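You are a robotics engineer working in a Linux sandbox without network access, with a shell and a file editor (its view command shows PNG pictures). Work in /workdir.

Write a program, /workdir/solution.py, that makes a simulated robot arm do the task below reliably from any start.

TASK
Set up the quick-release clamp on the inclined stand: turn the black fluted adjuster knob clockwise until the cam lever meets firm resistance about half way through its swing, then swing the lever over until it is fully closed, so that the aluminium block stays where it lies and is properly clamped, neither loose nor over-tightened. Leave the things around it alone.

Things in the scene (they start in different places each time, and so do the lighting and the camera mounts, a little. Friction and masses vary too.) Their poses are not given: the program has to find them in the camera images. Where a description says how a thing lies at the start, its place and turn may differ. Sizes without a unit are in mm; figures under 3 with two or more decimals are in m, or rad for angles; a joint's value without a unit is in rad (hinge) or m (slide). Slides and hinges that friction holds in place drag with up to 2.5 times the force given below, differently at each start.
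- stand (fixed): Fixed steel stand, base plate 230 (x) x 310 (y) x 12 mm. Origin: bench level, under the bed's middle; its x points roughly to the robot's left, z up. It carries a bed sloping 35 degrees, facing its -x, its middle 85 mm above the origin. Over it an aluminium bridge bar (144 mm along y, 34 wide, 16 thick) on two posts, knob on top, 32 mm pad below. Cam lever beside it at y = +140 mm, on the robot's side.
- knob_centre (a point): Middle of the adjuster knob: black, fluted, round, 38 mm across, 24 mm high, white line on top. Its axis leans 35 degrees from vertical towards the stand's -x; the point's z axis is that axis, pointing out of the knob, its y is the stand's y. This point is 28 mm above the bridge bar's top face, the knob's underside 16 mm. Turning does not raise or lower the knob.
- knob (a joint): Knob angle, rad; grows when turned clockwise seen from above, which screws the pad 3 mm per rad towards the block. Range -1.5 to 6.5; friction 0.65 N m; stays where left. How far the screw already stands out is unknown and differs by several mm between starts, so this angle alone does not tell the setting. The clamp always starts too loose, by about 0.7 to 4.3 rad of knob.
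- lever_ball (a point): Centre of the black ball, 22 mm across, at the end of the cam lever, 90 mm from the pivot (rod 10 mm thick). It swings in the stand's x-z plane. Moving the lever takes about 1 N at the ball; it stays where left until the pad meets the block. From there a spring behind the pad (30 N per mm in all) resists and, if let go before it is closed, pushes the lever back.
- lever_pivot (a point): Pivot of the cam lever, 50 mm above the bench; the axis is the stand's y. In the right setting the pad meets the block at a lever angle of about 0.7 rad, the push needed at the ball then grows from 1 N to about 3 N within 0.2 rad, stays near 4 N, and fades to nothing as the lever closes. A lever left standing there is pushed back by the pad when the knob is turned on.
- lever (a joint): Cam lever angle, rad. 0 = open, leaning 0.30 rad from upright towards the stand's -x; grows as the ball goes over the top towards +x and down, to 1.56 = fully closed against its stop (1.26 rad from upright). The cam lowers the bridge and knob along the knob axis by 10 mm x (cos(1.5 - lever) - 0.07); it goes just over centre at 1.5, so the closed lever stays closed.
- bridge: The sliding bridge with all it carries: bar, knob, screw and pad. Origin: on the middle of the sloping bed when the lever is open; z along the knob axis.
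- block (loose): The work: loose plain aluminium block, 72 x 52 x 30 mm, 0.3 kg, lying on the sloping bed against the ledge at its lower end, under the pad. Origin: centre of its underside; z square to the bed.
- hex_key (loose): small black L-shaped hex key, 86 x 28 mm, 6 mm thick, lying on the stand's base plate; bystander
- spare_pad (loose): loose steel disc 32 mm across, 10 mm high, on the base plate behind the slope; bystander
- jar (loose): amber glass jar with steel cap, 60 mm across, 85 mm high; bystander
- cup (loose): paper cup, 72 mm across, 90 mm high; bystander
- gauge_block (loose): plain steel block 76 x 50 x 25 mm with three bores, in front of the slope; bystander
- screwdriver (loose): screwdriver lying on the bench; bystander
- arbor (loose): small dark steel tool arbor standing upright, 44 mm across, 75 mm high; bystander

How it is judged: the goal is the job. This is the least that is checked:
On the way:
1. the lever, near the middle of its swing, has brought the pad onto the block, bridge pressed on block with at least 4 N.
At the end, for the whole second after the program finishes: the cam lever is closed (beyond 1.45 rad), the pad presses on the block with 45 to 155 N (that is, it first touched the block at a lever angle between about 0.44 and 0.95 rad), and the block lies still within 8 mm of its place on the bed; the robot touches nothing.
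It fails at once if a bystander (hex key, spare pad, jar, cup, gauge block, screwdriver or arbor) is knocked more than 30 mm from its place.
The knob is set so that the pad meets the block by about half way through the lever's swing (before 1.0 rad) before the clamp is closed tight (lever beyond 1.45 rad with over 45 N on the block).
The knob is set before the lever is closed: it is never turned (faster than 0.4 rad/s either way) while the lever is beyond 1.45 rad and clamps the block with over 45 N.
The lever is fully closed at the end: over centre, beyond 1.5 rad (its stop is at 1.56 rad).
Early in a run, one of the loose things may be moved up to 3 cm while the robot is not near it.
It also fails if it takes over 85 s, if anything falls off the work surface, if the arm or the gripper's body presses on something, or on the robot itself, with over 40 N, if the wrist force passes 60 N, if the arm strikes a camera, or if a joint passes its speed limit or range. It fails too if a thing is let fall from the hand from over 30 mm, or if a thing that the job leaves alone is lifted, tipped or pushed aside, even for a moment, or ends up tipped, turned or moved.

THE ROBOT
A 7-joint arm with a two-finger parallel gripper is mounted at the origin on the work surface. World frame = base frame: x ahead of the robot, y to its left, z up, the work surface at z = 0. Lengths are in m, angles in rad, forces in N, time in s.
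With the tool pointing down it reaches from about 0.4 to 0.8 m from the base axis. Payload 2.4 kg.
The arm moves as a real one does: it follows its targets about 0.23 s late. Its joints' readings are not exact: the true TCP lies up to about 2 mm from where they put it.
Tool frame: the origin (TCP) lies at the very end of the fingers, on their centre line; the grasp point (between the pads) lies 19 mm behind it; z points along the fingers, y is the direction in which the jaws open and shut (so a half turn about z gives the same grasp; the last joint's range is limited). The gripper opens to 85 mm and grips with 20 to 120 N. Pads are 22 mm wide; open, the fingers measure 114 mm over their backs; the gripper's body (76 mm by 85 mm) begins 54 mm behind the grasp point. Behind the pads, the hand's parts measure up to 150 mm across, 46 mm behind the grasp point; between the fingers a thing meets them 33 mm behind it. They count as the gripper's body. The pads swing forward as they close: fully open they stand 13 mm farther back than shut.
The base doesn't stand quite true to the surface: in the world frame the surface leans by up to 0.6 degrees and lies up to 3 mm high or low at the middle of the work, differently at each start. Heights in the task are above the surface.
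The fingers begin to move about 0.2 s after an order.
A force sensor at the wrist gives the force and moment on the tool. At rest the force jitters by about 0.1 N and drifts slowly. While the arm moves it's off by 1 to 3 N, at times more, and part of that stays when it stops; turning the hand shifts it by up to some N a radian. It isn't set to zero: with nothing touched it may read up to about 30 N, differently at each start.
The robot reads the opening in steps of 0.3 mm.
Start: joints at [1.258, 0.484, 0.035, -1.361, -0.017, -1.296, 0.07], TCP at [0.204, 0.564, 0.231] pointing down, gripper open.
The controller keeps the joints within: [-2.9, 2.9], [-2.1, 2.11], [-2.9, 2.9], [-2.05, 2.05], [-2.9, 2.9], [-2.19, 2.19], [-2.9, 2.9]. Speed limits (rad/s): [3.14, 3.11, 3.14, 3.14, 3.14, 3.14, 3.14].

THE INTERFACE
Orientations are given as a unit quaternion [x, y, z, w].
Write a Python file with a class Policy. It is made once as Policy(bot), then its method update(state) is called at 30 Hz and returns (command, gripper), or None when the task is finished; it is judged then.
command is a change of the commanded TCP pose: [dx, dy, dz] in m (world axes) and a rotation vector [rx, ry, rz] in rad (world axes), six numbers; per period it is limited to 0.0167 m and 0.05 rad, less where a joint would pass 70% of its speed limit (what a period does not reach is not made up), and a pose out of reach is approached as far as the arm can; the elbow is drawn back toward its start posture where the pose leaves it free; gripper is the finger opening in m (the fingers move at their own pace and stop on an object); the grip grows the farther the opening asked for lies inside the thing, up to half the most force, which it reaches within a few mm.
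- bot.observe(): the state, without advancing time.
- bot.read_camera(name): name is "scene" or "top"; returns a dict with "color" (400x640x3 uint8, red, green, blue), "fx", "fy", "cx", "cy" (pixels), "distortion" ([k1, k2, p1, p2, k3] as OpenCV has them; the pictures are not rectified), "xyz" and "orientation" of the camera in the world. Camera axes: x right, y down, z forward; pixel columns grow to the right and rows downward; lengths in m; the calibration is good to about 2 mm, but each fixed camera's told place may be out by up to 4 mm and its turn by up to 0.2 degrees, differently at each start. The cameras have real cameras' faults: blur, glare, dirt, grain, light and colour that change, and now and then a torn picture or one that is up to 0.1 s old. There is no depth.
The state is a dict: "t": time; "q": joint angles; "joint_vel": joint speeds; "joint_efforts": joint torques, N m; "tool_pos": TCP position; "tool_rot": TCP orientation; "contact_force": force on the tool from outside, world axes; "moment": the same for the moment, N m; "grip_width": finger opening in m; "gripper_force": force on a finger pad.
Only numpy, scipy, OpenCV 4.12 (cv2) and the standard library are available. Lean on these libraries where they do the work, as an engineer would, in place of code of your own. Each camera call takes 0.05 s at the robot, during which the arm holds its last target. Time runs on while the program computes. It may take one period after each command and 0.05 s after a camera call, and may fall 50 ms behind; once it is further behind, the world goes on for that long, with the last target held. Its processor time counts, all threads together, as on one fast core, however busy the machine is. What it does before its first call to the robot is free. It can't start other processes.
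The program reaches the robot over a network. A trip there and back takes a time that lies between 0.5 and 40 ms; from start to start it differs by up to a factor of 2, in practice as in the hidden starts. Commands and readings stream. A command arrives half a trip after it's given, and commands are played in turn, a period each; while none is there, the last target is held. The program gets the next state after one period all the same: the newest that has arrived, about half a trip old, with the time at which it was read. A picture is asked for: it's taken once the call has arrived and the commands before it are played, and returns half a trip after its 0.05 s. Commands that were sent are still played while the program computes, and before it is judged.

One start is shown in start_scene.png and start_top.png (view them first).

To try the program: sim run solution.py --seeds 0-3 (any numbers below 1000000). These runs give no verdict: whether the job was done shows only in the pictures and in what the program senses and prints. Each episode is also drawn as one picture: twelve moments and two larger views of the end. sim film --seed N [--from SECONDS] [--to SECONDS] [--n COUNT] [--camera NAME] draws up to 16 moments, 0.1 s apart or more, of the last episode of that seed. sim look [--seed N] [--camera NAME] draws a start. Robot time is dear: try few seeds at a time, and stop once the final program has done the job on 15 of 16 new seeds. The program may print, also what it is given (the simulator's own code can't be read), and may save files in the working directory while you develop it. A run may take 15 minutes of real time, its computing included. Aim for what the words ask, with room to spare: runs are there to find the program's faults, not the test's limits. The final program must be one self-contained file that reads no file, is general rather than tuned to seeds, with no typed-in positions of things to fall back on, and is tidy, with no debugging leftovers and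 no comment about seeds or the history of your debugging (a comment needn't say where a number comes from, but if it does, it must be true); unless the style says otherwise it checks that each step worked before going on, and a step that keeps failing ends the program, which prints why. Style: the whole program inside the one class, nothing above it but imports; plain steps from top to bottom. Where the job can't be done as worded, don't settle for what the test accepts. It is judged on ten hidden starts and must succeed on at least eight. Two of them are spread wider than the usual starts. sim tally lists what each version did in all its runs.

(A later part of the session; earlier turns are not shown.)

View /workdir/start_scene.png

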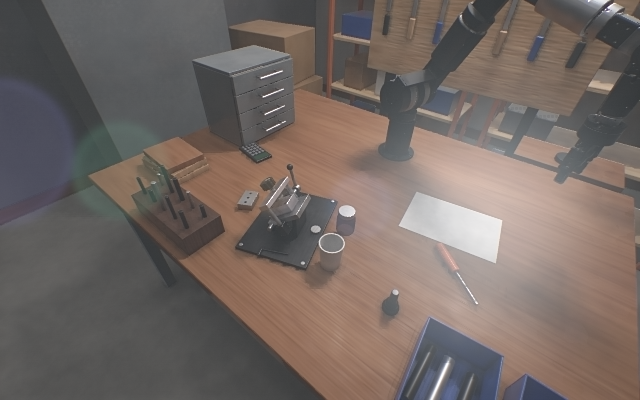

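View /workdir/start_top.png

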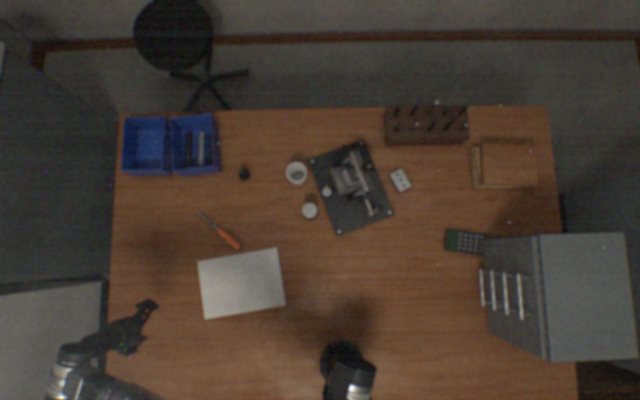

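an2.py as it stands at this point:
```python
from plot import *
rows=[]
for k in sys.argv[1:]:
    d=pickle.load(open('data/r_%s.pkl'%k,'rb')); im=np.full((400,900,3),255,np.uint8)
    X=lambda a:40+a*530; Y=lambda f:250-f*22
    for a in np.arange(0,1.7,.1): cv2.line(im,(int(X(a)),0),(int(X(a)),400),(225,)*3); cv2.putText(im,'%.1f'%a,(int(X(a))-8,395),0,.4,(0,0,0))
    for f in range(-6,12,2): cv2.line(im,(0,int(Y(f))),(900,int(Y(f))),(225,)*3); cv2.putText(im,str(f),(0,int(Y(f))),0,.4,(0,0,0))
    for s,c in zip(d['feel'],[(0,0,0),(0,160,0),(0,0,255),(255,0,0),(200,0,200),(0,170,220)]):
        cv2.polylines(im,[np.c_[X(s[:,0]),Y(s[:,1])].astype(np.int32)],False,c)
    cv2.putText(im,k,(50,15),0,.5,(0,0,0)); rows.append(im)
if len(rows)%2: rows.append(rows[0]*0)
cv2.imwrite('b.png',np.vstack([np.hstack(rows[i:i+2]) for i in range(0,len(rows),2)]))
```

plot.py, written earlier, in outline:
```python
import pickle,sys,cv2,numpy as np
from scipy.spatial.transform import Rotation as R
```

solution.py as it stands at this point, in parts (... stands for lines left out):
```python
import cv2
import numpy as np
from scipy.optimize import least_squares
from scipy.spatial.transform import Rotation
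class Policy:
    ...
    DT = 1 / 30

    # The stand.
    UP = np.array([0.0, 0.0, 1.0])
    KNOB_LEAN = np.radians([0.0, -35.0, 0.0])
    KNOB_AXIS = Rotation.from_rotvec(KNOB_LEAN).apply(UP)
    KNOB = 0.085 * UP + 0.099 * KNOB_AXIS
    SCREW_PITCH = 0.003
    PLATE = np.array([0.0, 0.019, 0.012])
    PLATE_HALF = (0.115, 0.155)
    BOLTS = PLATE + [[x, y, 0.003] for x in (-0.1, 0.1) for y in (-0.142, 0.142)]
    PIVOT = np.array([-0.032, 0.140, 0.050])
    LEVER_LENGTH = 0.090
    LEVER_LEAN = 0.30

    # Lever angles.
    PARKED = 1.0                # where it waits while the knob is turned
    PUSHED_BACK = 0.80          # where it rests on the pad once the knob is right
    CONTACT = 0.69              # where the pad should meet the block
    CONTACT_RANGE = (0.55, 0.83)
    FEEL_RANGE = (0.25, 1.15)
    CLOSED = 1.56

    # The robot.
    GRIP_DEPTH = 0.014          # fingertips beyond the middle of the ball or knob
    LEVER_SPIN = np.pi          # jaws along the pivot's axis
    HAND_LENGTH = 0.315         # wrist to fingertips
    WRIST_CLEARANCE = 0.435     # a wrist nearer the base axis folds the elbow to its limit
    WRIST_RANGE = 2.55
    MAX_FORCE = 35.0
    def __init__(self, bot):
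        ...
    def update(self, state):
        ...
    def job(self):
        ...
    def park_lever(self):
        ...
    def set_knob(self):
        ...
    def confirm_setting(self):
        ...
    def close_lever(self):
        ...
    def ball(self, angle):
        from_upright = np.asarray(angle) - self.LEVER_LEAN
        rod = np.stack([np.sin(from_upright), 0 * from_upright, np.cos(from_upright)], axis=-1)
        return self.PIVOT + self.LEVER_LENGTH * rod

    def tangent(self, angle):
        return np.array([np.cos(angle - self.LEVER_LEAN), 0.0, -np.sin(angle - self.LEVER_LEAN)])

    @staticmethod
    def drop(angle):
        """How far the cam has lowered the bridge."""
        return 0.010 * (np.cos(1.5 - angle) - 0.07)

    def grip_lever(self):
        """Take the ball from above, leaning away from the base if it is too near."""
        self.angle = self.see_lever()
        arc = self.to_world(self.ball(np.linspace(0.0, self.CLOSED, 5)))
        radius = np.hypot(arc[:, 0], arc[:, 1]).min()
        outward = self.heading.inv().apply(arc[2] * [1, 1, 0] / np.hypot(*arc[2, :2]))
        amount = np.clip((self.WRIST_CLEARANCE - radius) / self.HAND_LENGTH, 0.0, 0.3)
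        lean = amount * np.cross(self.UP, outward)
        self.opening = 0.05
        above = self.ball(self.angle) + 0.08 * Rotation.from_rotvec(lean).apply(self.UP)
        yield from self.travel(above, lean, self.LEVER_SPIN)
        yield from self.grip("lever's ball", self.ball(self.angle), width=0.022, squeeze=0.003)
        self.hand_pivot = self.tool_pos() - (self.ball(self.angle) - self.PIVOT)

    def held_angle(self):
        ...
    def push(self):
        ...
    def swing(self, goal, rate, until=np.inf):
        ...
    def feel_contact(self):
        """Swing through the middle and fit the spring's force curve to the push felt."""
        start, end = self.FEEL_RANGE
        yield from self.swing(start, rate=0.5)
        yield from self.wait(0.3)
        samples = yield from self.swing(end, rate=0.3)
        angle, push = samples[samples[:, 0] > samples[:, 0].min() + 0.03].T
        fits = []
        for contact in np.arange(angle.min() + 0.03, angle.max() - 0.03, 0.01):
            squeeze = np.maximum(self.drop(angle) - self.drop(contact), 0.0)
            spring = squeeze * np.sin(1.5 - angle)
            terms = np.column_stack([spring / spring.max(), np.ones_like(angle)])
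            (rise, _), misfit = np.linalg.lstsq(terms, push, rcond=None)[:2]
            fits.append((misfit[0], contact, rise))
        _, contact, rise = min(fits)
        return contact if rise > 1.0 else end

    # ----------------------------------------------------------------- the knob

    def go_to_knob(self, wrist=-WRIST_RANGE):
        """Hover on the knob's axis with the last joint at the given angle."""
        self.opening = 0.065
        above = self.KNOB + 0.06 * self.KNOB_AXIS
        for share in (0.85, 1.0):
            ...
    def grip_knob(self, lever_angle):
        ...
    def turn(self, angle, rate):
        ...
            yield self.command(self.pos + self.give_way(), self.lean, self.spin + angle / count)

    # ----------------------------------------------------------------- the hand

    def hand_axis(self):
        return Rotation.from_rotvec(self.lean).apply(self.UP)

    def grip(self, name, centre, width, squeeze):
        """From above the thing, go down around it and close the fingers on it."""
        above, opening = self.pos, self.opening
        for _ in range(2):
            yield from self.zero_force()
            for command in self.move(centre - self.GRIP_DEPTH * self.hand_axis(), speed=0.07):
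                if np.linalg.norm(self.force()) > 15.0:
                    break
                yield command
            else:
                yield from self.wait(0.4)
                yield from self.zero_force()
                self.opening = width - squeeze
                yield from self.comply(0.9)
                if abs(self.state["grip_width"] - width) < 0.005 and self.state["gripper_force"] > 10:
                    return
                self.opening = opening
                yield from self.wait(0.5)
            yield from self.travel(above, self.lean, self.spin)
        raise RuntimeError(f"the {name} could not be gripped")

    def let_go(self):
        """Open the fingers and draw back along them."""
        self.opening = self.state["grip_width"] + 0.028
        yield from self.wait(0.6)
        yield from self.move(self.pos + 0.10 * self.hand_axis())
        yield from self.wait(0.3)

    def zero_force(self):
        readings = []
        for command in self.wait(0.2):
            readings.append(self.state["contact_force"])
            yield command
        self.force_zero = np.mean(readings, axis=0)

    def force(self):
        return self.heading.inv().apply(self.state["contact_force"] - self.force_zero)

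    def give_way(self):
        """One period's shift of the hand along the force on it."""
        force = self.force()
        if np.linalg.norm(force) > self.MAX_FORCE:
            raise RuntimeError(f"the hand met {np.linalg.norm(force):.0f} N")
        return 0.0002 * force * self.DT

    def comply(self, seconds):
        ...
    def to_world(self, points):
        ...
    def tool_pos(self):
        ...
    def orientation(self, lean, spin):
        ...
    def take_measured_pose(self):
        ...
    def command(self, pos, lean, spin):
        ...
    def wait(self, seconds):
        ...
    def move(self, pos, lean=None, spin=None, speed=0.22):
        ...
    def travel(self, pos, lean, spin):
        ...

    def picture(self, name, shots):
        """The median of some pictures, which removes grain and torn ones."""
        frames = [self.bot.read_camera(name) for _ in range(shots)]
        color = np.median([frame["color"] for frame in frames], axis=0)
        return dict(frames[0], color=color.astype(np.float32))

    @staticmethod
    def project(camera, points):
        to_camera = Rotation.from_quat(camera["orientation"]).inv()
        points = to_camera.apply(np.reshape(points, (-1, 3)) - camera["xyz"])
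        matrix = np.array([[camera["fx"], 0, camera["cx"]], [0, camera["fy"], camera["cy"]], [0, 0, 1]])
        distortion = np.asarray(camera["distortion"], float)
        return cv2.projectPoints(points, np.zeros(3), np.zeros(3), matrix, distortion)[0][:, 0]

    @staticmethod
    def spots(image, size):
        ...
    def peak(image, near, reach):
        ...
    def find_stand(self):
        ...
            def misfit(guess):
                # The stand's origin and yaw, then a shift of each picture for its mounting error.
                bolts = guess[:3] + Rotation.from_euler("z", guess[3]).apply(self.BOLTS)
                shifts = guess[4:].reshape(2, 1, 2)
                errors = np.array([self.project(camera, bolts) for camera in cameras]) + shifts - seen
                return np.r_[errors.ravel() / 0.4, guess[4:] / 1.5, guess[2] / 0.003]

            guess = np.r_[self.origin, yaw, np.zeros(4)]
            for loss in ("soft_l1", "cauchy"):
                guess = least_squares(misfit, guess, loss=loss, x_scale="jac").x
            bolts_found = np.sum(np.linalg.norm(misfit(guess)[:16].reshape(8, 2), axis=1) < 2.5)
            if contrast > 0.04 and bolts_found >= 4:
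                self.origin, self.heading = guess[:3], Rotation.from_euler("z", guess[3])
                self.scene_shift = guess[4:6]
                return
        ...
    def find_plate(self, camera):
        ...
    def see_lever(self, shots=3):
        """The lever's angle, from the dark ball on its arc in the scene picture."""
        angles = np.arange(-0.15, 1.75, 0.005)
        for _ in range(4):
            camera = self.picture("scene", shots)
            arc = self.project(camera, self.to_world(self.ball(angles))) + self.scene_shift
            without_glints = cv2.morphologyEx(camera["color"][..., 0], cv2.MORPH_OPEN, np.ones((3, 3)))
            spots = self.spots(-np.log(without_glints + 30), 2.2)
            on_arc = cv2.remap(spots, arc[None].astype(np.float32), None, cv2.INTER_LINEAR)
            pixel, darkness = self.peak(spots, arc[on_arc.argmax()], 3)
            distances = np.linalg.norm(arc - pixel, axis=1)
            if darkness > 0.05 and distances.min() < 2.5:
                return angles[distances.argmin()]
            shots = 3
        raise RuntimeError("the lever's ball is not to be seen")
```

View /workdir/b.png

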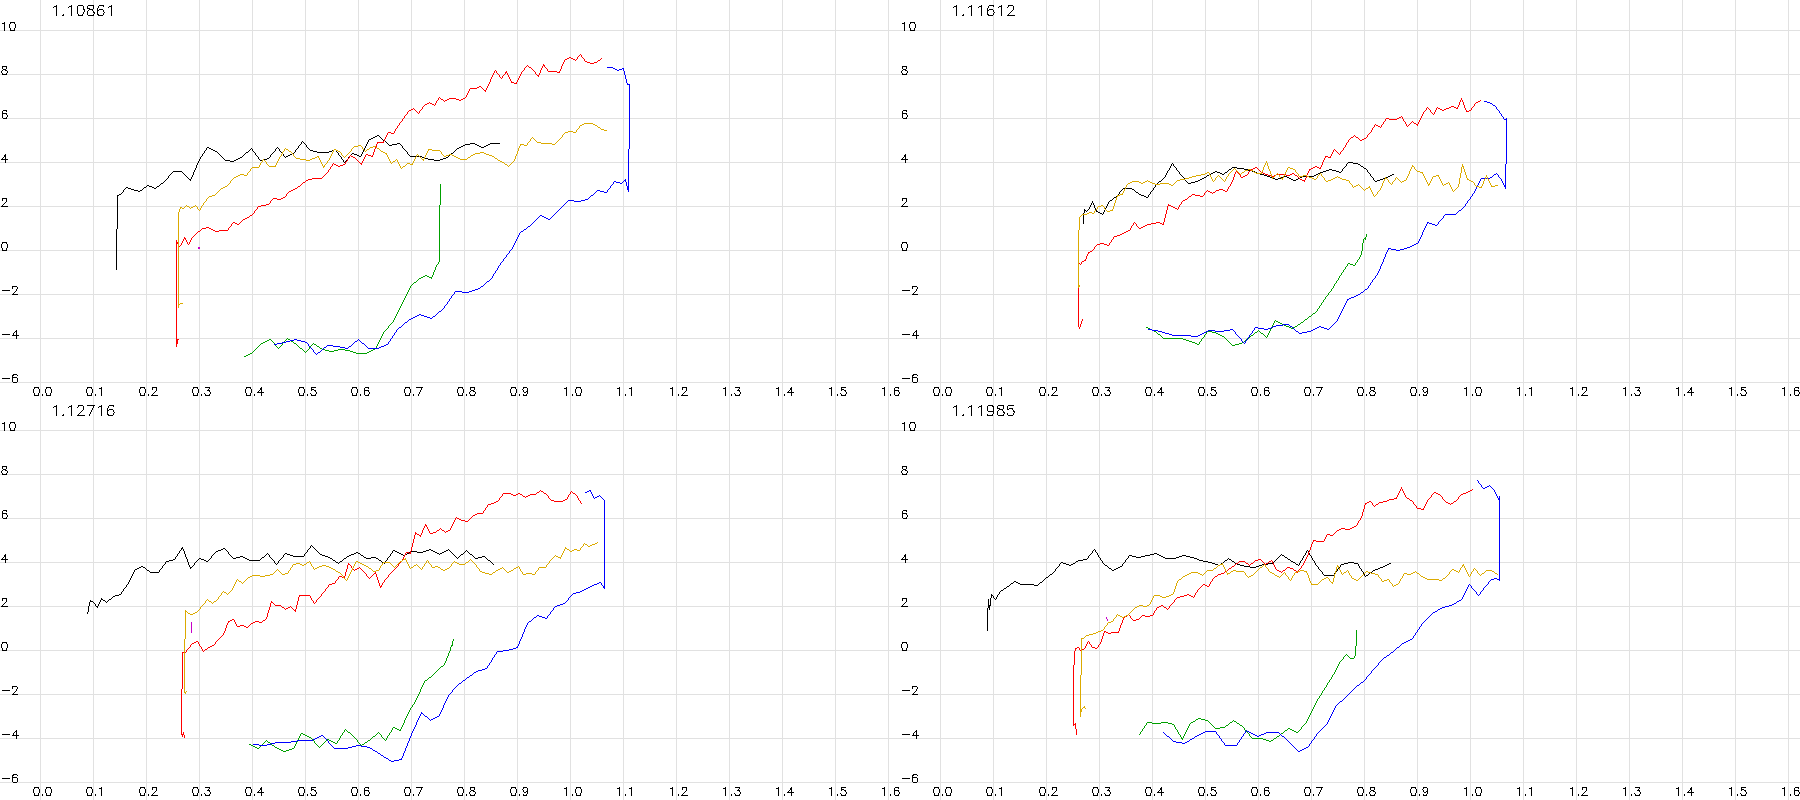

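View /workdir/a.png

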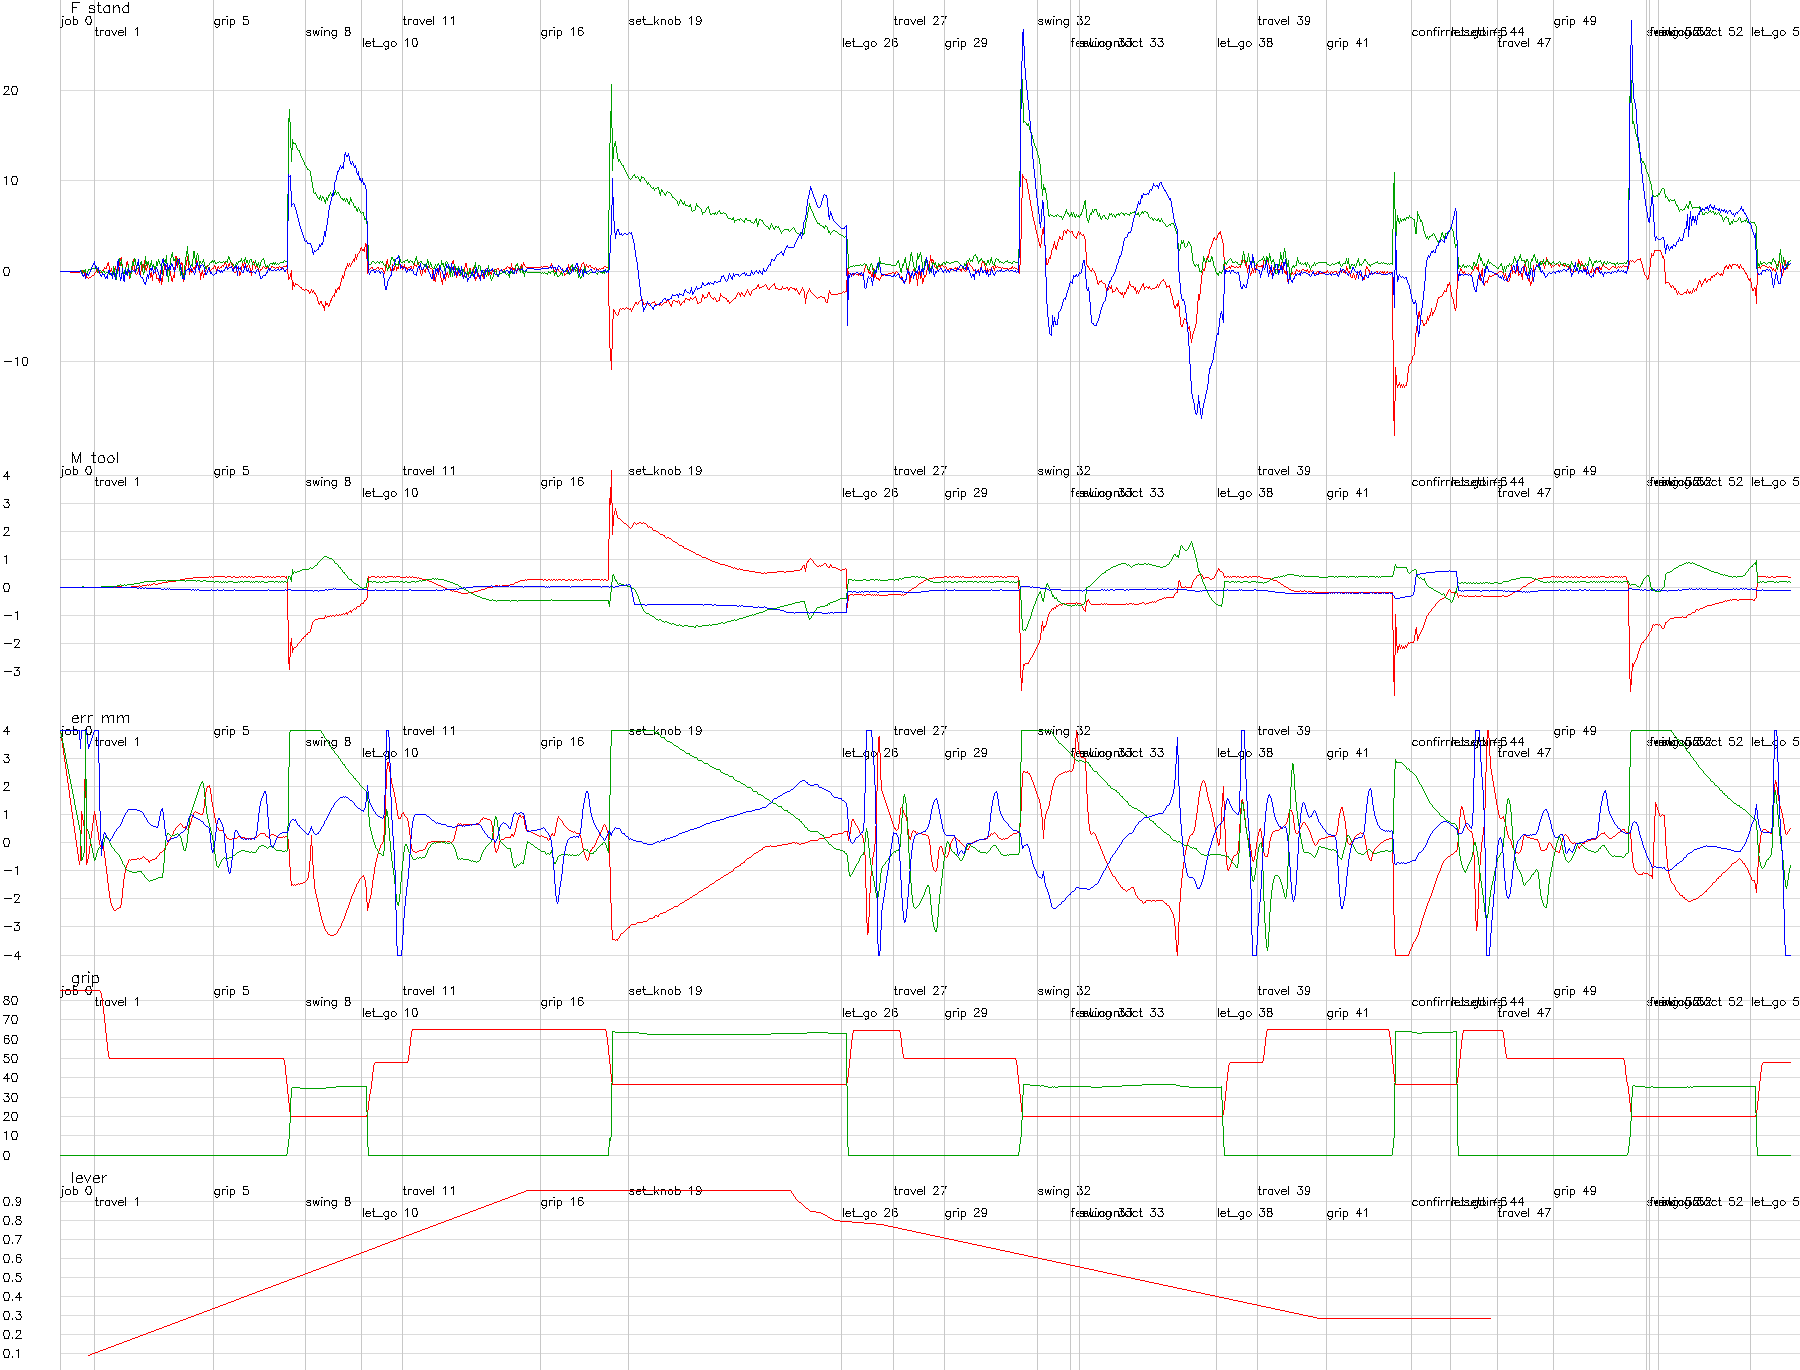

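```bash
cd /workdir; python3 - <<'E'
s=open('solution.py').read()
def rep(a,b):
    global s
    assert s.count(a)==1,a; s=s.replace(a,b)
rep("PLATE = np.array([0.0, 0.019, 0.012])","PLATE = np.array([0.0, 0.016, 0.012])")
rep("FEEL_RANGE = (0.25, 1.15)","FEEL_RANGE = (0.08, 1.18)")
rep("    LEVER_LEAN = 0.30\n","    LEVER_LEAN = 0.30\n    CAM_THROW = 0.010\n    SPRING_RATE = 30e3\n")
rep('''    @staticmethod
    def drop(angle):
        """How far the cam has lowered the bridge."""
        return 0.010 * (np.cos(1.5 - angle) - 0.07)
''','''    def drop(self, angle):
        """How far the cam has lowered the bridge."""
        return self.CAM_THROW * (np.cos(1.5 - angle) - 0.07)
''')
a=s.index("        angle, push = samples[samples"); b=s.index("    # ----------------------------------------------------------------- the knob")
s=s[:a]+'''        # Friction is steady only once the finger pads have stopped twisting with the ball.
        angle, push = samples[samples[:, 0] > samples[:, 0].min() + 0.33].T
        contacts = np.arange(0.0, end, 0.01)
        squeeze = np.maximum(self.drop(angle) - self.drop(contacts)[:, None], 0.0)
        spring = self.SPRING_RATE * squeeze * self.CAM_THROW * np.sin(1.5 - angle) / self.LEVER_LENGTH
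        return contacts[np.var(push - spring, axis=1).argmin()]

'''+s[b:]
rep("width=0.022, squeeze=0.003","width=0.022, squeeze=0.002")
a=s.index("    def grip(self, name"); b=s.index("    def let_go")
s=s[:a]+'''    def grip(self, name, centre, width, squeeze):
        """From above the thing, go down around it and close the fingers on it."""
        above, opening = self.pos, self.opening
        target = centre - self.GRIP_DEPTH * self.hand_axis()
        for _ in range(2):
            if (yield from self.descend(target)):
                self.opening = width + 0.014
                yield from self.wait(0.2)
                yield from self.zero_force()
                for self.opening in np.linspace(width + 0.014, width - 0.002, 18):
                    yield from self.comply(self.DT)
                self.opening = width - squeeze
                yield from self.comply(0.5)
                if abs(self.state["grip_width"] - width) < 0.005 and self.state["gripper_force"] > 10:
                    yield from self.centre_on(target)
                    return
                self.opening = opening
                yield from self.wait(0.5)
            yield from self.travel(above, self.lean, self.spin)
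        raise RuntimeError(f"the {name} could not be gripped")

    def descend(self, target):
        """Move slowly to the target; returns False if the fingers meet something on the way."""
        yield from self.zero_force()
        for command in self.move(target, speed=0.07):
            yield command
            if np.linalg.norm(self.force()) > 12.0:
                return False
        return True

    def centre_on(self, target):
        """The jaws have pulled the hand to the thing's middle: correct the stand's place by as much."""
        jaws = (self.heading.inv() * self.rot).apply([0.0, 1.0, 0.0])
        error = jaws * (jaws @ (self.tool_pos() - target))
        self.origin = self.origin + self.heading.apply(error)
        self.pos = self.pos - error
        yield from self.move(self.pos + jaws * (jaws @ (target - self.pos)))
        yield from self.comply(0.2)

'''+s[b:]
rep("                self.scene_shift = guess[4:6]\n","                self.ball_track = self.project(cameras[0], self.to_world(self.ball(self.ANGLES))) + guess[4:6]\n")
rep("        angles = np.arange(-0.15, 1.75, 0.005)\n","        arc = self.ball_track\n")
rep("            arc = self.project(camera, self.to_world(self.ball(angles))) + self.scene_shift\n","")
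rep("return angles[distances.argmin()]","return self.ANGLES[distances.argmin()]")
rep("    CLOSED = 1.56\n","    CLOSED = 1.56\n    ANGLES = np.arange(-0.15, 1.75, 0.005)\n")
open('solution.py','w').write(s)
s=open('wrap.txt').read()
rep("shift=s.scene_shift","origin0=s.origin0,track=s.ball_track")
rep("np.linalg.norm(s.project(s.last,s.to_world(s.ball(a)))[0]+s.scene_shift-s.pk[0])","np.linalg.norm(s.ball_track-s.pk[0],axis=1).min()")
rep("    def peak(","    def find_stand(s):\n        super().find_stand(); s.origin0=s.origin.copy()\n    def peak(")
rep("off=s.tool_pos()-centre","off=s.heading.inv().apply(s.origin-s.origin0)+s.tool_pos()-centre")
rep("((s.tool_pos()-s.KNOB","((s.heading.inv().apply(s.origin-s.origin0)+s.tool_pos()-s.KNOB")
rep("'w %.4f'%s.state['grip_width']","'w %.4f F %.0f'%(s.state['grip_width'],s.state['gripper_force'])")
rep("print('key',key,","print('seen off max %.1f dark min %.2f'%(max(p[5] for p in s.pics),min(p[4] for p in s.pics)),'key',key,")
open('wrap.txt','w').write(s)
E
cat solution.py wrap.txt > dbg.py; sim run dbg.py --seeds 4-9 | tee out.txt; python3 an2.py $(grep -o 'key [0-9.]*' out.txt | cut -c5-)
```

View /workdir/b.png

```text
seed 4: ran (43.88 s)
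  peaks (forces smoothed over 0.04 s; joint_speed as a share of its limit): {'wrist_N': 25.1, 'joint_speed': 0.63}
  printed:
      t 7.5 lever's ball w 0.0204 F 22 off [ 0.4 -6.1  1.7] lean [0. 0. 0.]
      t 18.9 knob w 0.0364 F 60 off [ 1.6 -8.6  2.7] lean [ 0.   -0.61  0.  ]
      knob end off [ 3.7 -3.7  4.6] q7 -0.21 lever 0.81
    The pad has pushed the lever back to 0.80 rad.
      t 32.6 lever's ball w 0.0204 F 21 off [ 2.3 -5.6  2.7] lean [-0.  0.  0.]
    The lever meets resistance at 0.68 rad.
    The lever stands at 1.56 rad.
    The clamp is set and closed.
    seen off max 0.3 dark min 0.22 key 1.12900 origin [0.579 0.085 0.   ] yaw 89 q4 -1.94 q7 -2.72 1.94
seed 5: ran (46.43 s)
  peaks (forces smoothed over 0.04 s; joint_speed as a share of its limit): {'wrist_N': 22.66, 'joint_speed': 0.49}
  printed:
      t 8.0 lever's ball w 0.0204 F 20 off [ 0.  -0.2  0.8] lean [ 0.02 -0.    0.  ]
      t 18.8 knob w 0.0364 F 61 off [-0.  -0.3  0.8] lean [ 0.   -0.61  0.  ]
      knob end off [-0.7 -0.7  0.6] q7 0.89 lever 0.78
    The pad has pushed the lever back to 0.77 rad.
      t 35.4 lever's ball w 0.0204 F 20 off [0.1 0.1 0.9] lean [ 0.02 -0.    0.  ]
    The lever meets resistance at 0.69 rad.
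    The lever stands at 1.56 rad.
    The clamp is set and closed.
    seen off max 2.0 dark min 0.24 key 1.11399 origin [ 0.574 -0.011 -0.001] yaw 97 q4 -2.01 q7 -2.62 1.55
seed 6: ran (43.16 s)
  peaks (forces smoothed over 0.04 s; joint_speed as a share of its limit): {'wrist_N': 23.58, 'joint_speed': 0.44}
  printed:
      t 8.5 lever's ball w 0.0204 F 21 off [-0.  -2.2  0.5] lean [ 0.08 -0.08  0.  ]
      t 19.3 knob w 0.0364 F 61 off [ 0.1 -3.2  1. ] lean [ 0.   -0.61  0.  ]
      knob end off [1.7 0.4 2.5] q7 -1.04 lever 0.805
    The pad has pushed the lever back to 0.79 rad.
      t 32.0 lever's ball w 0.0204 F 21 off [ 0.6 -2.1  0.7] lean [ 0.08 -0.08  0.  ]
    The lever meets resistance at 0.70 rad.
    The lever stands at 1.56 rad.
    The clamp is set and closed.
    seen off max 0.7 dark min 0.22 key 1.11482 origin [ 0.539 -0.063  0.   ] yaw 119 q4 -2.01 q7 -2.64 0.87
seed 7: ran (43.79 s)
  peaks (forces smoothed over 0.04 s; joint_speed as a share of its limit): {'wrist_N': 19.39, 'joint_speed': 0.49}
  printed:
      t 7.9 lever's ball w 0.0204 F 20 off [ 0.  -0.6  0.9] lean [0. 0. 0.]
      t 19.4 knob w 0.0364 F 61 off [ 0.5 -1.4  1.4] lean [ 0.   -0.61  0.  ]
      knob end off [ 0.3 -0.   1.7] q7 -0.94 lever 0.8
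    The pad has pushed the lever back to 0.79 rad.
      t 32.6 lever's ball w 0.0204 F 20 off [ 0.9 -0.5  1.4] lean [0. 0. 0.]
    The lever meets resistance at 0.67 rad.
    The lever stands at 1.56 rad.
    The clamp is set and closed.
    seen off max 1.0 dark min 0.12 key 1.10000 origin [0.709 0.083 0.002] yaw 95 q4 -1.61 q7 -2.64 1.77
seed 8: ran (42.76 s)
  peaks (forces smoothed over 0.04 s; joint_speed as a share of its limit): {'wrist_N': 21.53, 'joint_speed': 0.48}
  printed:
      t 7.8 lever's ball w 0.0204 F 21 off [ 0.  -2.   1.2] lean [0. 0. 0.]
      t 18.9 knob w 0.0364 F 61 off [ 0.6 -3.6  2.2] lean [ 0.   -0.61  0.  ]
      knob end off [ 0.4 -0.5  2.5] q7 -1.43 lever 0.815
    The pad has pushed the lever back to 0.81 rad.
      t 31.3 lever's ball w 0.0204 F 21 off [ 1.2 -2.2  1.8] lean [ 0. -0.  0.]
    The lever meets resistance at 0.68 rad.
    The lever stands at 1.59 rad.
    The clamp is set and closed.
    seen off max 1.0 dark min 0.33 key 1.14303 origin [ 0.611  0.127 -0.002] yaw 118 q4 -1.91 q7 -2.64 1.37
seed 9: ran (18.7 s)
  peaks (forces smoothed over 0.04 s; joint_speed as a share of its limit): {'wrist_N': 6.08, 'joint_speed': 0.61}
  printed:
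      t 8.7 lever's ball w 0.0204 F 21 off [-0.1 -1.4  1.1] lean [0. 0. 0.]
    Stopped: the arm cannot reach the clamp
    seen off max 1.1 dark min 0.28 key 1.12195 origin [ 0.666 -0.047 -0.002] yaw 117 q4 -1.75 q7 -1.97 0.98
seed 4 drawn, picture: /workdir/pics/film_21_4.png
seed 5 drawn, picture: /workdir/pics/film_21_5.png
seed 6 drawn, picture: /workdir/pics/film_21_6.png
seed 7 drawn, picture: /workdir/pics/film_21_7.png
seed 8 drawn, picture: /workdir/pics/film_21_8.png
seed 9 drawn, picture: /workdir/pics/film_21_9.png
6 run
```

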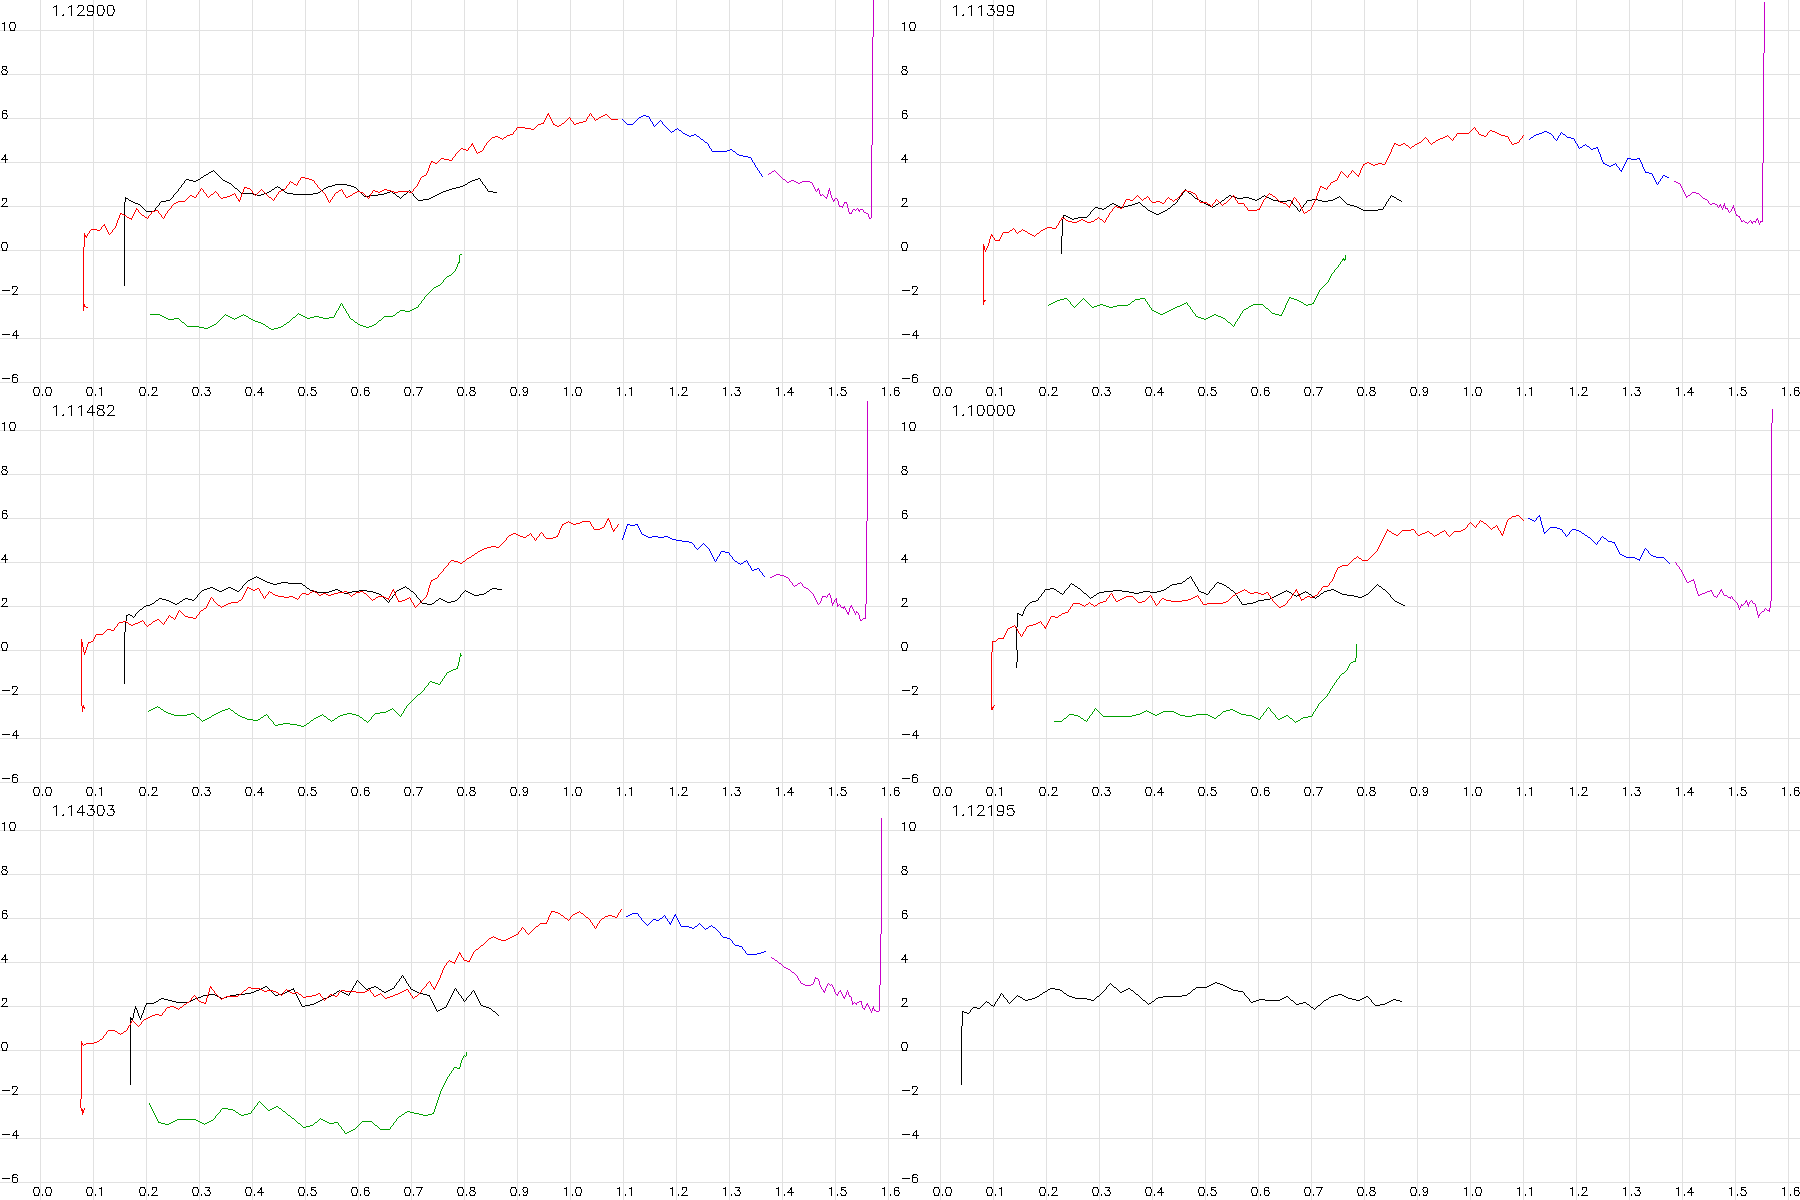

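```bash
cd /workdir; python3 - <<'E'
from plot import *
np.set_printoptions(precision=3,suppress=True,linewidth=200)
d=pickle.load(open('data/r_1.12195.pkl','rb')); Z=R.from_euler('z',-d['yaw'])
for l in d['log'][::6]:
    if l['t']>10.5: print('%.1f'%l['t'],l['tag'],l['q'],(Z.apply(l['tool_pos']-d['origin'])-l['pos'])*1e3,l['contact_force'])
E
python3 plot.py data/r_1.11399.pkl
```

View /workdir/a.png

View /workdir/pics/film_21_6.png

```text
10.7 let_go [-0.062  0.501 -0.061 -1.679  0.033 -0.964  0.962] [-5.718  0.533  4.892] [-11.165  -6.922  -5.347]
10.8 let_go [-0.055  0.5   -0.06  -1.692  0.033 -0.951  0.969] [-0.758 -0.27   1.192] [-6.903 -3.851 -7.046]
11.1 let_go [-0.054  0.499 -0.057 -1.693  0.033 -0.948  0.972] [ 0.719 -1.437  0.929] [-7.07  -3.739 -7.64 ]
11.2 let_go [-0.054  0.498 -0.057 -1.694  0.032 -0.949  0.973] [ 1.05  -1.259 -8.683] [-6.933 -3.827 -7.606]
11.4 let_go [-0.055  0.484 -0.056 -1.687  0.03  -0.977  0.974] [  2.029   1.24  -52.657] [-7.225 -4.379 -8.45 ]
11.7 let_go [-0.056  0.43  -0.055 -1.639  0.024 -1.073  0.978] [  0.686  -0.396 -43.75 ] [-8.158 -4.779 -8.687]
11.8 let_go [-0.058  0.391 -0.052 -1.595  0.02  -1.151  0.981] [-0.092 -1.521 -6.438] [-7.122 -3.985 -6.249]
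12.1 travel [-0.06   0.386 -0.05  -1.587  0.019 -1.169  0.982] [ 1.532  1.025 -1.273] [-7.073 -4.118 -7.776]
12.2 travel [-0.07   0.387 -0.041 -1.578  0.019 -1.178  0.952] [4.373 5.031 0.767] [-6.911 -4.286 -7.858]
12.4 travel [-0.101  0.401 -0.014 -1.553  0.024 -1.2    0.841] [8.063 9.697 1.073] [-7.563 -3.041 -7.59 ]
12.7 travel [-0.156  0.429  0.036 -1.504  0.034 -1.242  0.639] [10.992 13.038  0.831] [-6.684 -3.751 -7.684]
12.8 travel [-0.224  0.47   0.101 -1.436  0.043 -1.299  0.379] [11.476 13.645  0.609] [-6.586 -4.195 -7.716]
13.1 travel [-0.29   0.517  0.171 -1.362  0.046 -1.361  0.111] [11.464 13.79   0.454] [-6.635 -3.965 -7.337]
13.2 travel [-0.349  0.568  0.241 -1.282  0.046 -1.426 -0.154] [12.038 13.369  0.433] [-5.754 -5.567 -7.644]
13.4 travel [-0.4    0.624  0.311 -1.197  0.038 -1.495 -0.413] [12.042 13.29   0.47 ] [-6.083 -4.046 -8.205]
13.7 travel [-0.443  0.685  0.382 -1.105  0.024 -1.568 -0.667] [12.058 13.238  0.498] [-5.095 -4.312 -7.896]
13.8 travel [-0.475  0.753  0.452 -1.003  0.005 -1.646 -0.917] [12.025 13.18   0.575] [-5.177 -3.903 -8.171]
14.1 travel [-0.497  0.827  0.522 -0.886 -0.02  -1.733 -1.164] [11.99  13.091  0.745] [-5.214 -3.301 -7.519]
14.2 travel [-0.503  0.91   0.594 -0.747 -0.054 -1.832 -1.41 ] [11.825 12.927  1.072] [-6.131 -3.154 -8.094]
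14.4 travel [-0.491  1.01   0.676 -0.563 -0.107 -1.955 -1.654] [ 8.345 11.6    1.902] [-5.118 -3.422 -7.143]
14.7 travel [-0.456  1.121  0.841 -0.331 -0.261 -2.105 -1.846] [3.233 6.766 1.468] [-4.757 -3.577 -6.861]
14.8 travel [-0.505  1.17   1.194 -0.312 -0.541 -2.17  -1.89 ] [ 6.887  4.204 -4.2  ] [-4.965 -3.191 -7.15 ]
15.1 travel [-0.546  1.185  1.364 -0.343 -0.668 -2.186 -1.898] [ 5.122  4.898 -3.643] [-5.193 -2.715 -7.543]
15.2 travel [-0.553  1.187  1.391 -0.351 -0.692 -2.189 -1.9  ] [ 0.259 -0.09  -0.025] [-5.172 -3.019 -7.667]
15.4 travel [-0.559  1.19   1.416 -0.361 -0.709 -2.19  -1.911] [ 1.35  -0.656 -0.152] [-5.236 -2.799 -8.028]
15.7 travel [-0.565  1.192  1.429 -0.367 -0.714 -2.19  -1.948] [ 3.229  2.128 -1.951] [-5.423 -3.04  -7.296]
15.8 travel [-0.566  1.192  1.43  -0.367 -0.714 -2.19  -1.968] [ 5.472  5.23  -3.764] [-5.303 -2.85  -7.288]
16.1 travel [-0.564  1.192  1.433 -0.363 -0.717 -2.19  -1.971] [ 5.27   4.43  -3.079] [-5.546 -3.122 -7.327]
16.2 travel [-0.563  1.192  1.434 -0.362 -0.718 -2.19  -1.971] [ 0.292 -0.332  0.052] [-5.377 -2.827 -7.524]
16.4 travel [-0.563  1.192  1.434 -0.362 -0.718 -2.19  -1.97 ] [ 0.364 -0.382  0.08 ] [-5.407 -2.754 -7.662]
16.6 travel [-0.563  1.192  1.434 -0.362 -0.717 -2.19  -1.968] [ 4.429  2.275 -1.785] [-5.326 -3.03  -7.882]
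16.9 travel [-0.563  1.192  1.436 -0.362 -0.718 -2.19  -1.967] [ 6.432  3.162 -1.875] [-5.281 -3.091 -7.536]
17.1 travel [-0.563  1.191  1.44  -0.362 -0.721 -2.19  -1.967] [ 6.214  2.972 -1.504] [-5.478 -3.074 -7.663]
17.2 travel [-0.564  1.191  1.44  -0.361 -0.722 -2.19  -1.967] [-0.719  0.418  0.076] [-5.448 -2.916 -7.726]
```

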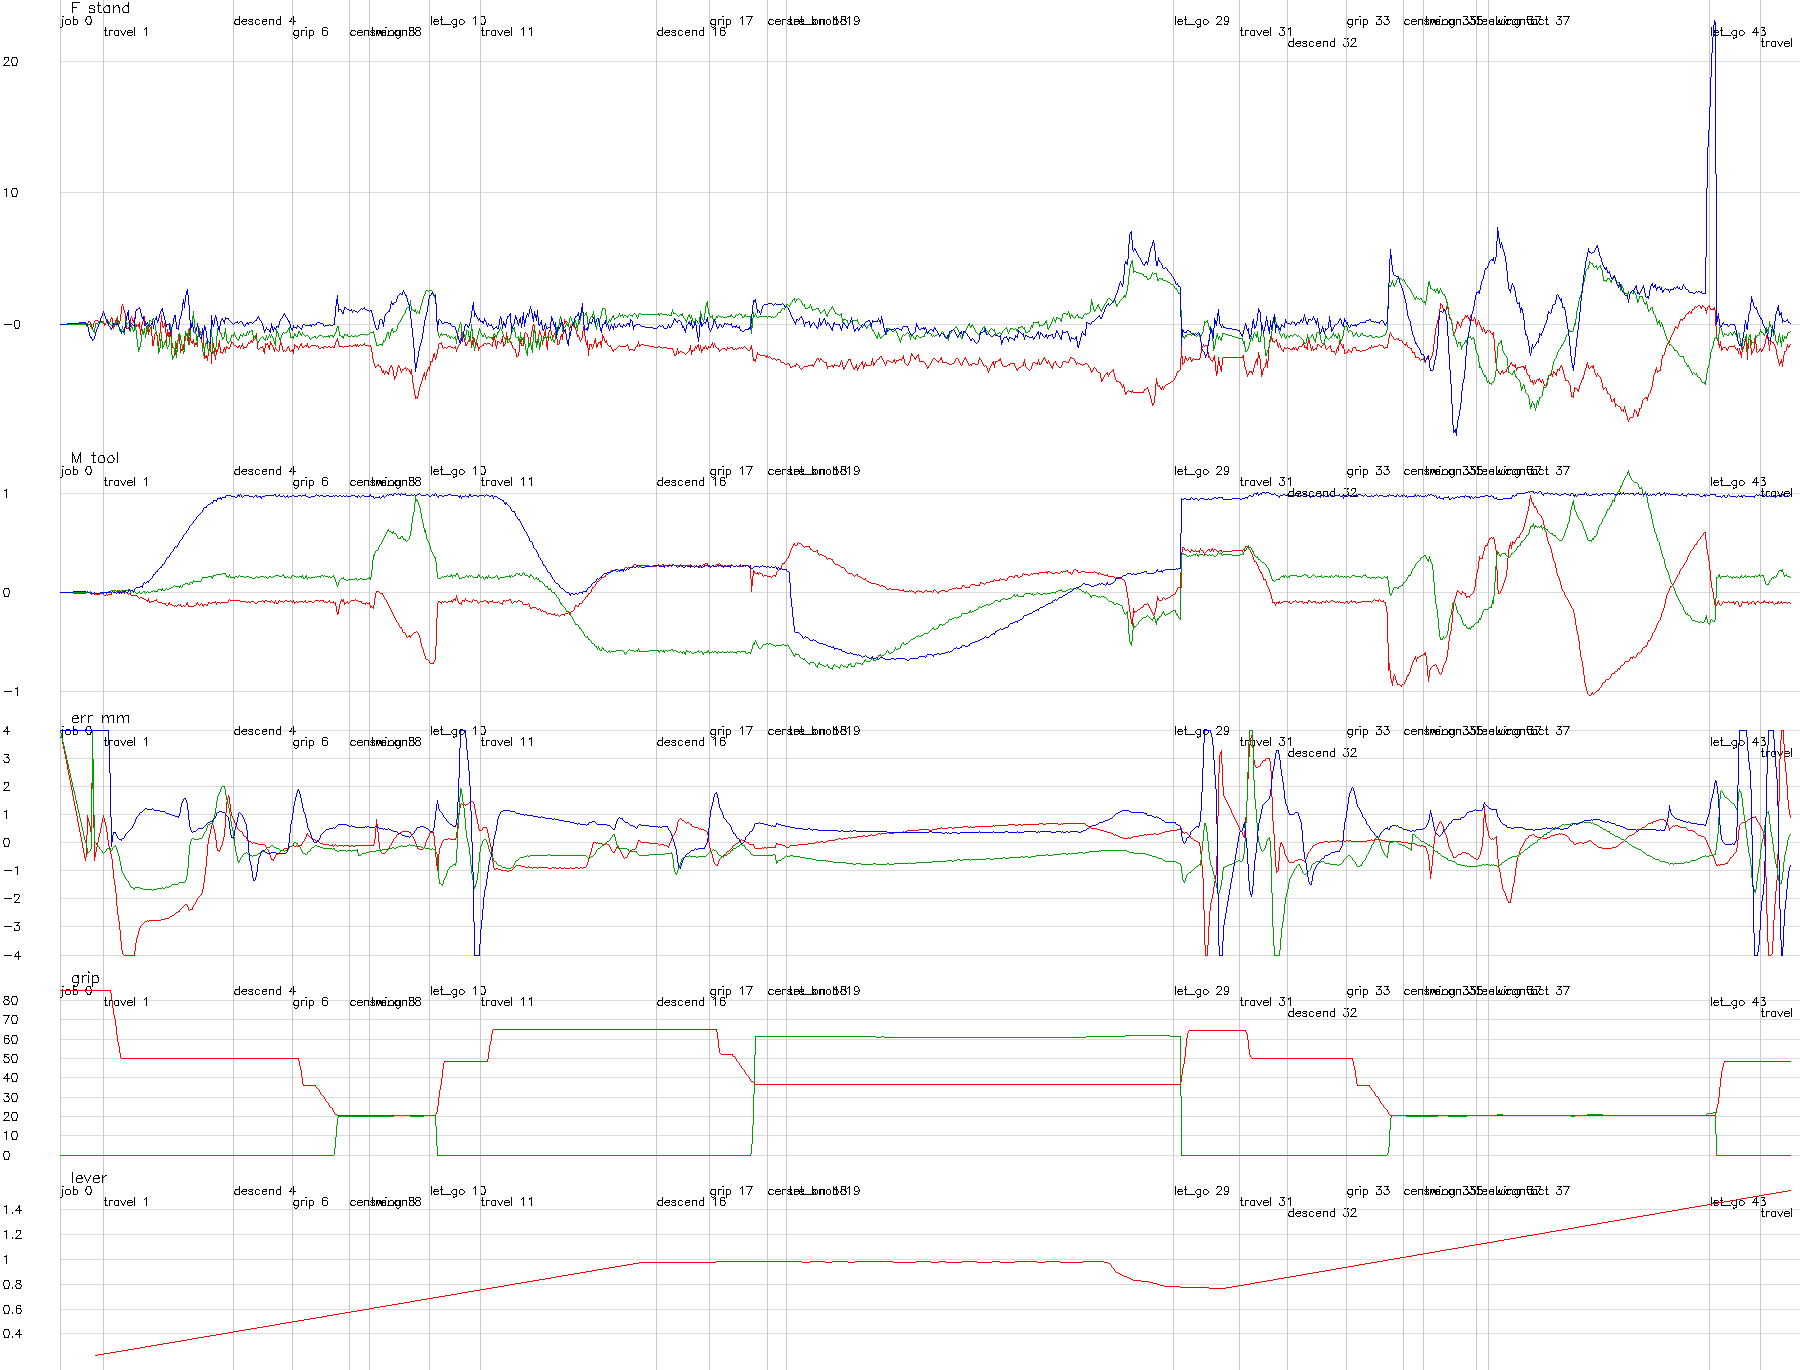

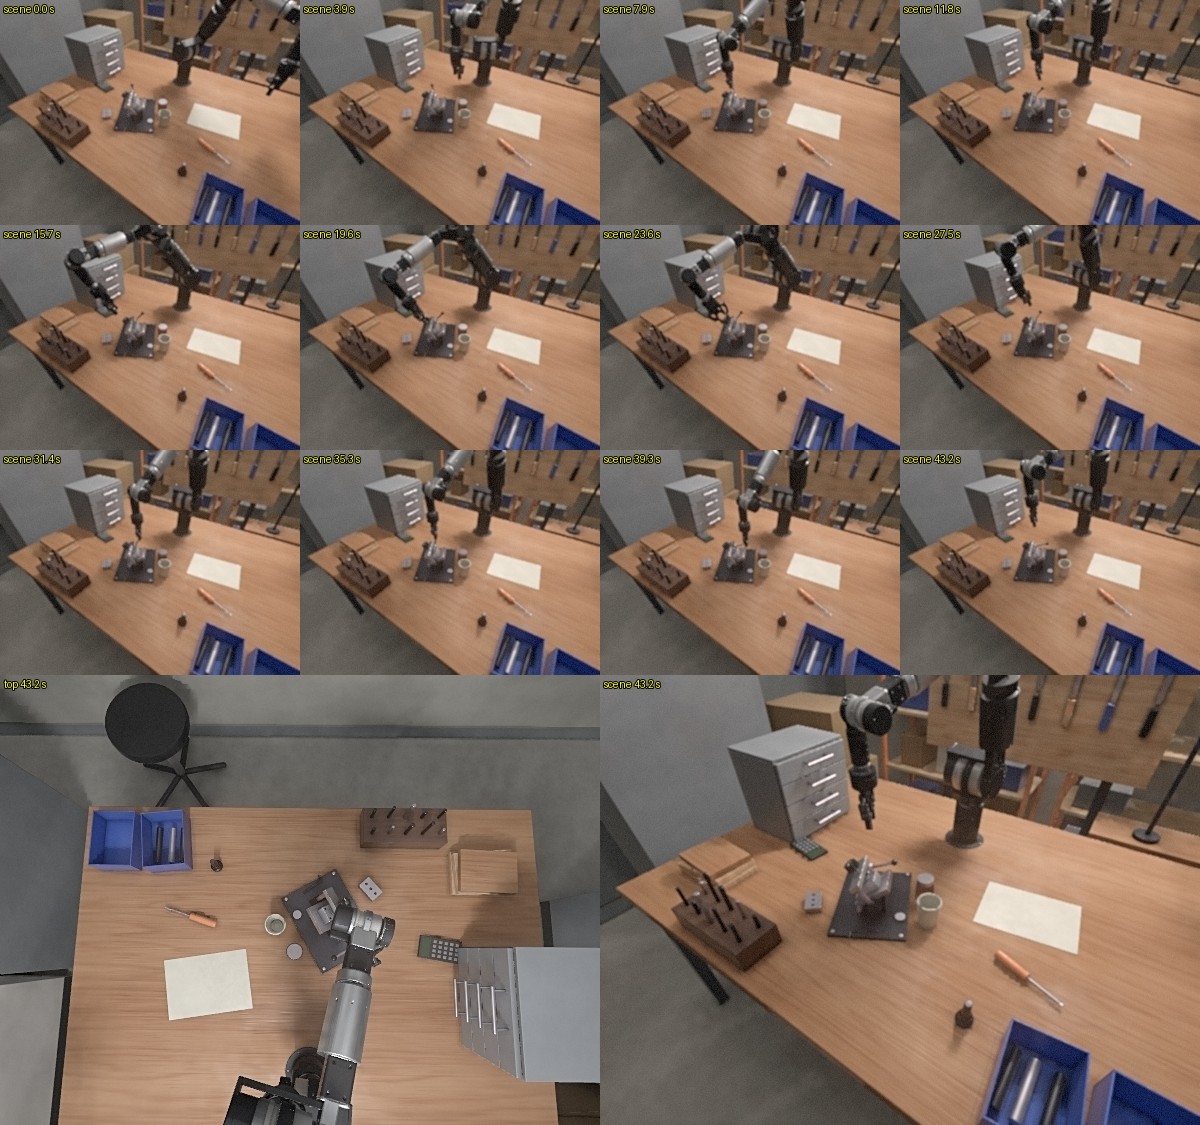

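```bash
cd /workdir; cat > an3.py <<'E'
from plot import *
import glob
np.set_printoptions(precision=2,suppress=True,linewidth=200)
for f in sorted(glob.glob('data/r_*.pkl')):
    d=pickle.load(open(f,'rb')); H=R.from_euler('z',d['yaw']); ax=H.apply([-.5736,0,.8192]); w=d['origin']+[0,0,.085]+.391*ax; u=w-[0,0,.268]
    out=[]
    T=[l for l in d['log'] if l['tag']=='set_knob']
    for l in T[:1]+T[-1:]:
        v=R.from_quat(l['tool_rot']).inv().apply(u); out.append((l['q'][6]+np.arctan2(v[1],v[0])+np.pi)%(2*np.pi)-np.pi)
    print(f,'D %.3f'%np.linalg.norm(u),'q7 at neutral',np.array(out), T[0]['q'] if T else '')
    if 'track' in d:
        P=d['pics'][1:]; print('    ',[(round(float(p[3]),2),(p[2]-d['track'][int(round((p[3]+.15)/.005))]).round(1).tolist()) for p in (P[0],P[1],P[-2],P[-1])])
E
python3 an3.py; time sim look --seed 10 --camera top; python3 -c "
import cv2,glob;print([(f,cv2.imread(f).shape) for f in glob.glob('pics/look*')])"
```

```text
data/r_1.10000.pkl D 0.755 q7 at neutral [-0.06 -0.13] [-0.37  0.88  0.47 -0.99  0.25 -1.42 -2.64]
     [(0.15, [-0.0, 0.4]), (0.97, [0.0, -0.1]), (0.79, [0.0, 0.0]), (1.56, [1.0, -0.2])]
data/r_1.10861.pkl D 0.605 q7 at neutral [-0.3  -0.35] [-0.5   0.56  0.26 -1.54  0.49 -1.23 -2.6 ]
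data/r_1.11399.pkl D 0.661 q7 at neutral [-0.2  -0.28] [-0.53  0.67  0.32 -1.37  0.37 -1.38 -2.62]
     [(0.23, [-0.3, 1.3]), (0.98, [-1.3, 1.2]), (0.77, [-1.0, 1.1]), (1.56, [-0.6, 0.1])]
data/r_1.11482.pkl D 0.712 q7 at neutral [-0.07 -0.15] [-0.53  0.78  0.35 -1.18  0.2  -1.64 -2.64]
     [(0.16, [-0.0, 0.6]), (0.98, [-0.1, 0.3]), (0.8, [-0.2, 0.3]), (1.56, [-0.3, 0.1])]
data/r_1.11612.pkl D 0.741 q7 at neutral [-0.06 -0.13] [-0.38  0.85  0.41 -1.06  0.2  -1.62 -2.64]
data/r_1.11985.pkl D 0.659 q7 at neutral [-0.19 -0.27] [-0.48  0.67  0.32 -1.38  0.36 -1.41 -2.62]
data/r_1.12195.pkl D 0.818 q7 at neutral [] 
picture: /workdir/pics/look_2.png
[('pics/look_1.png', (400, 640, 3)), ('pics/look_2.png', (400, 640, 3))]
Traceback (most recent call last):
  File "/workdir/an3.py", line 12, in <module>
    P=d['pics'][1:]; print('    ',[(round(float(p[3]),2),(p[2]-d['track'][int(round((p[3]+.15)/.005))]).round(1).tolist()) for p in (P[0],P[1],P[-2],P[-1])])
                                                                                                                                          ~^^^
IndexError: list index out of range

real	0m4.640s
user	0m0.044s
sys	0m0.021s
```

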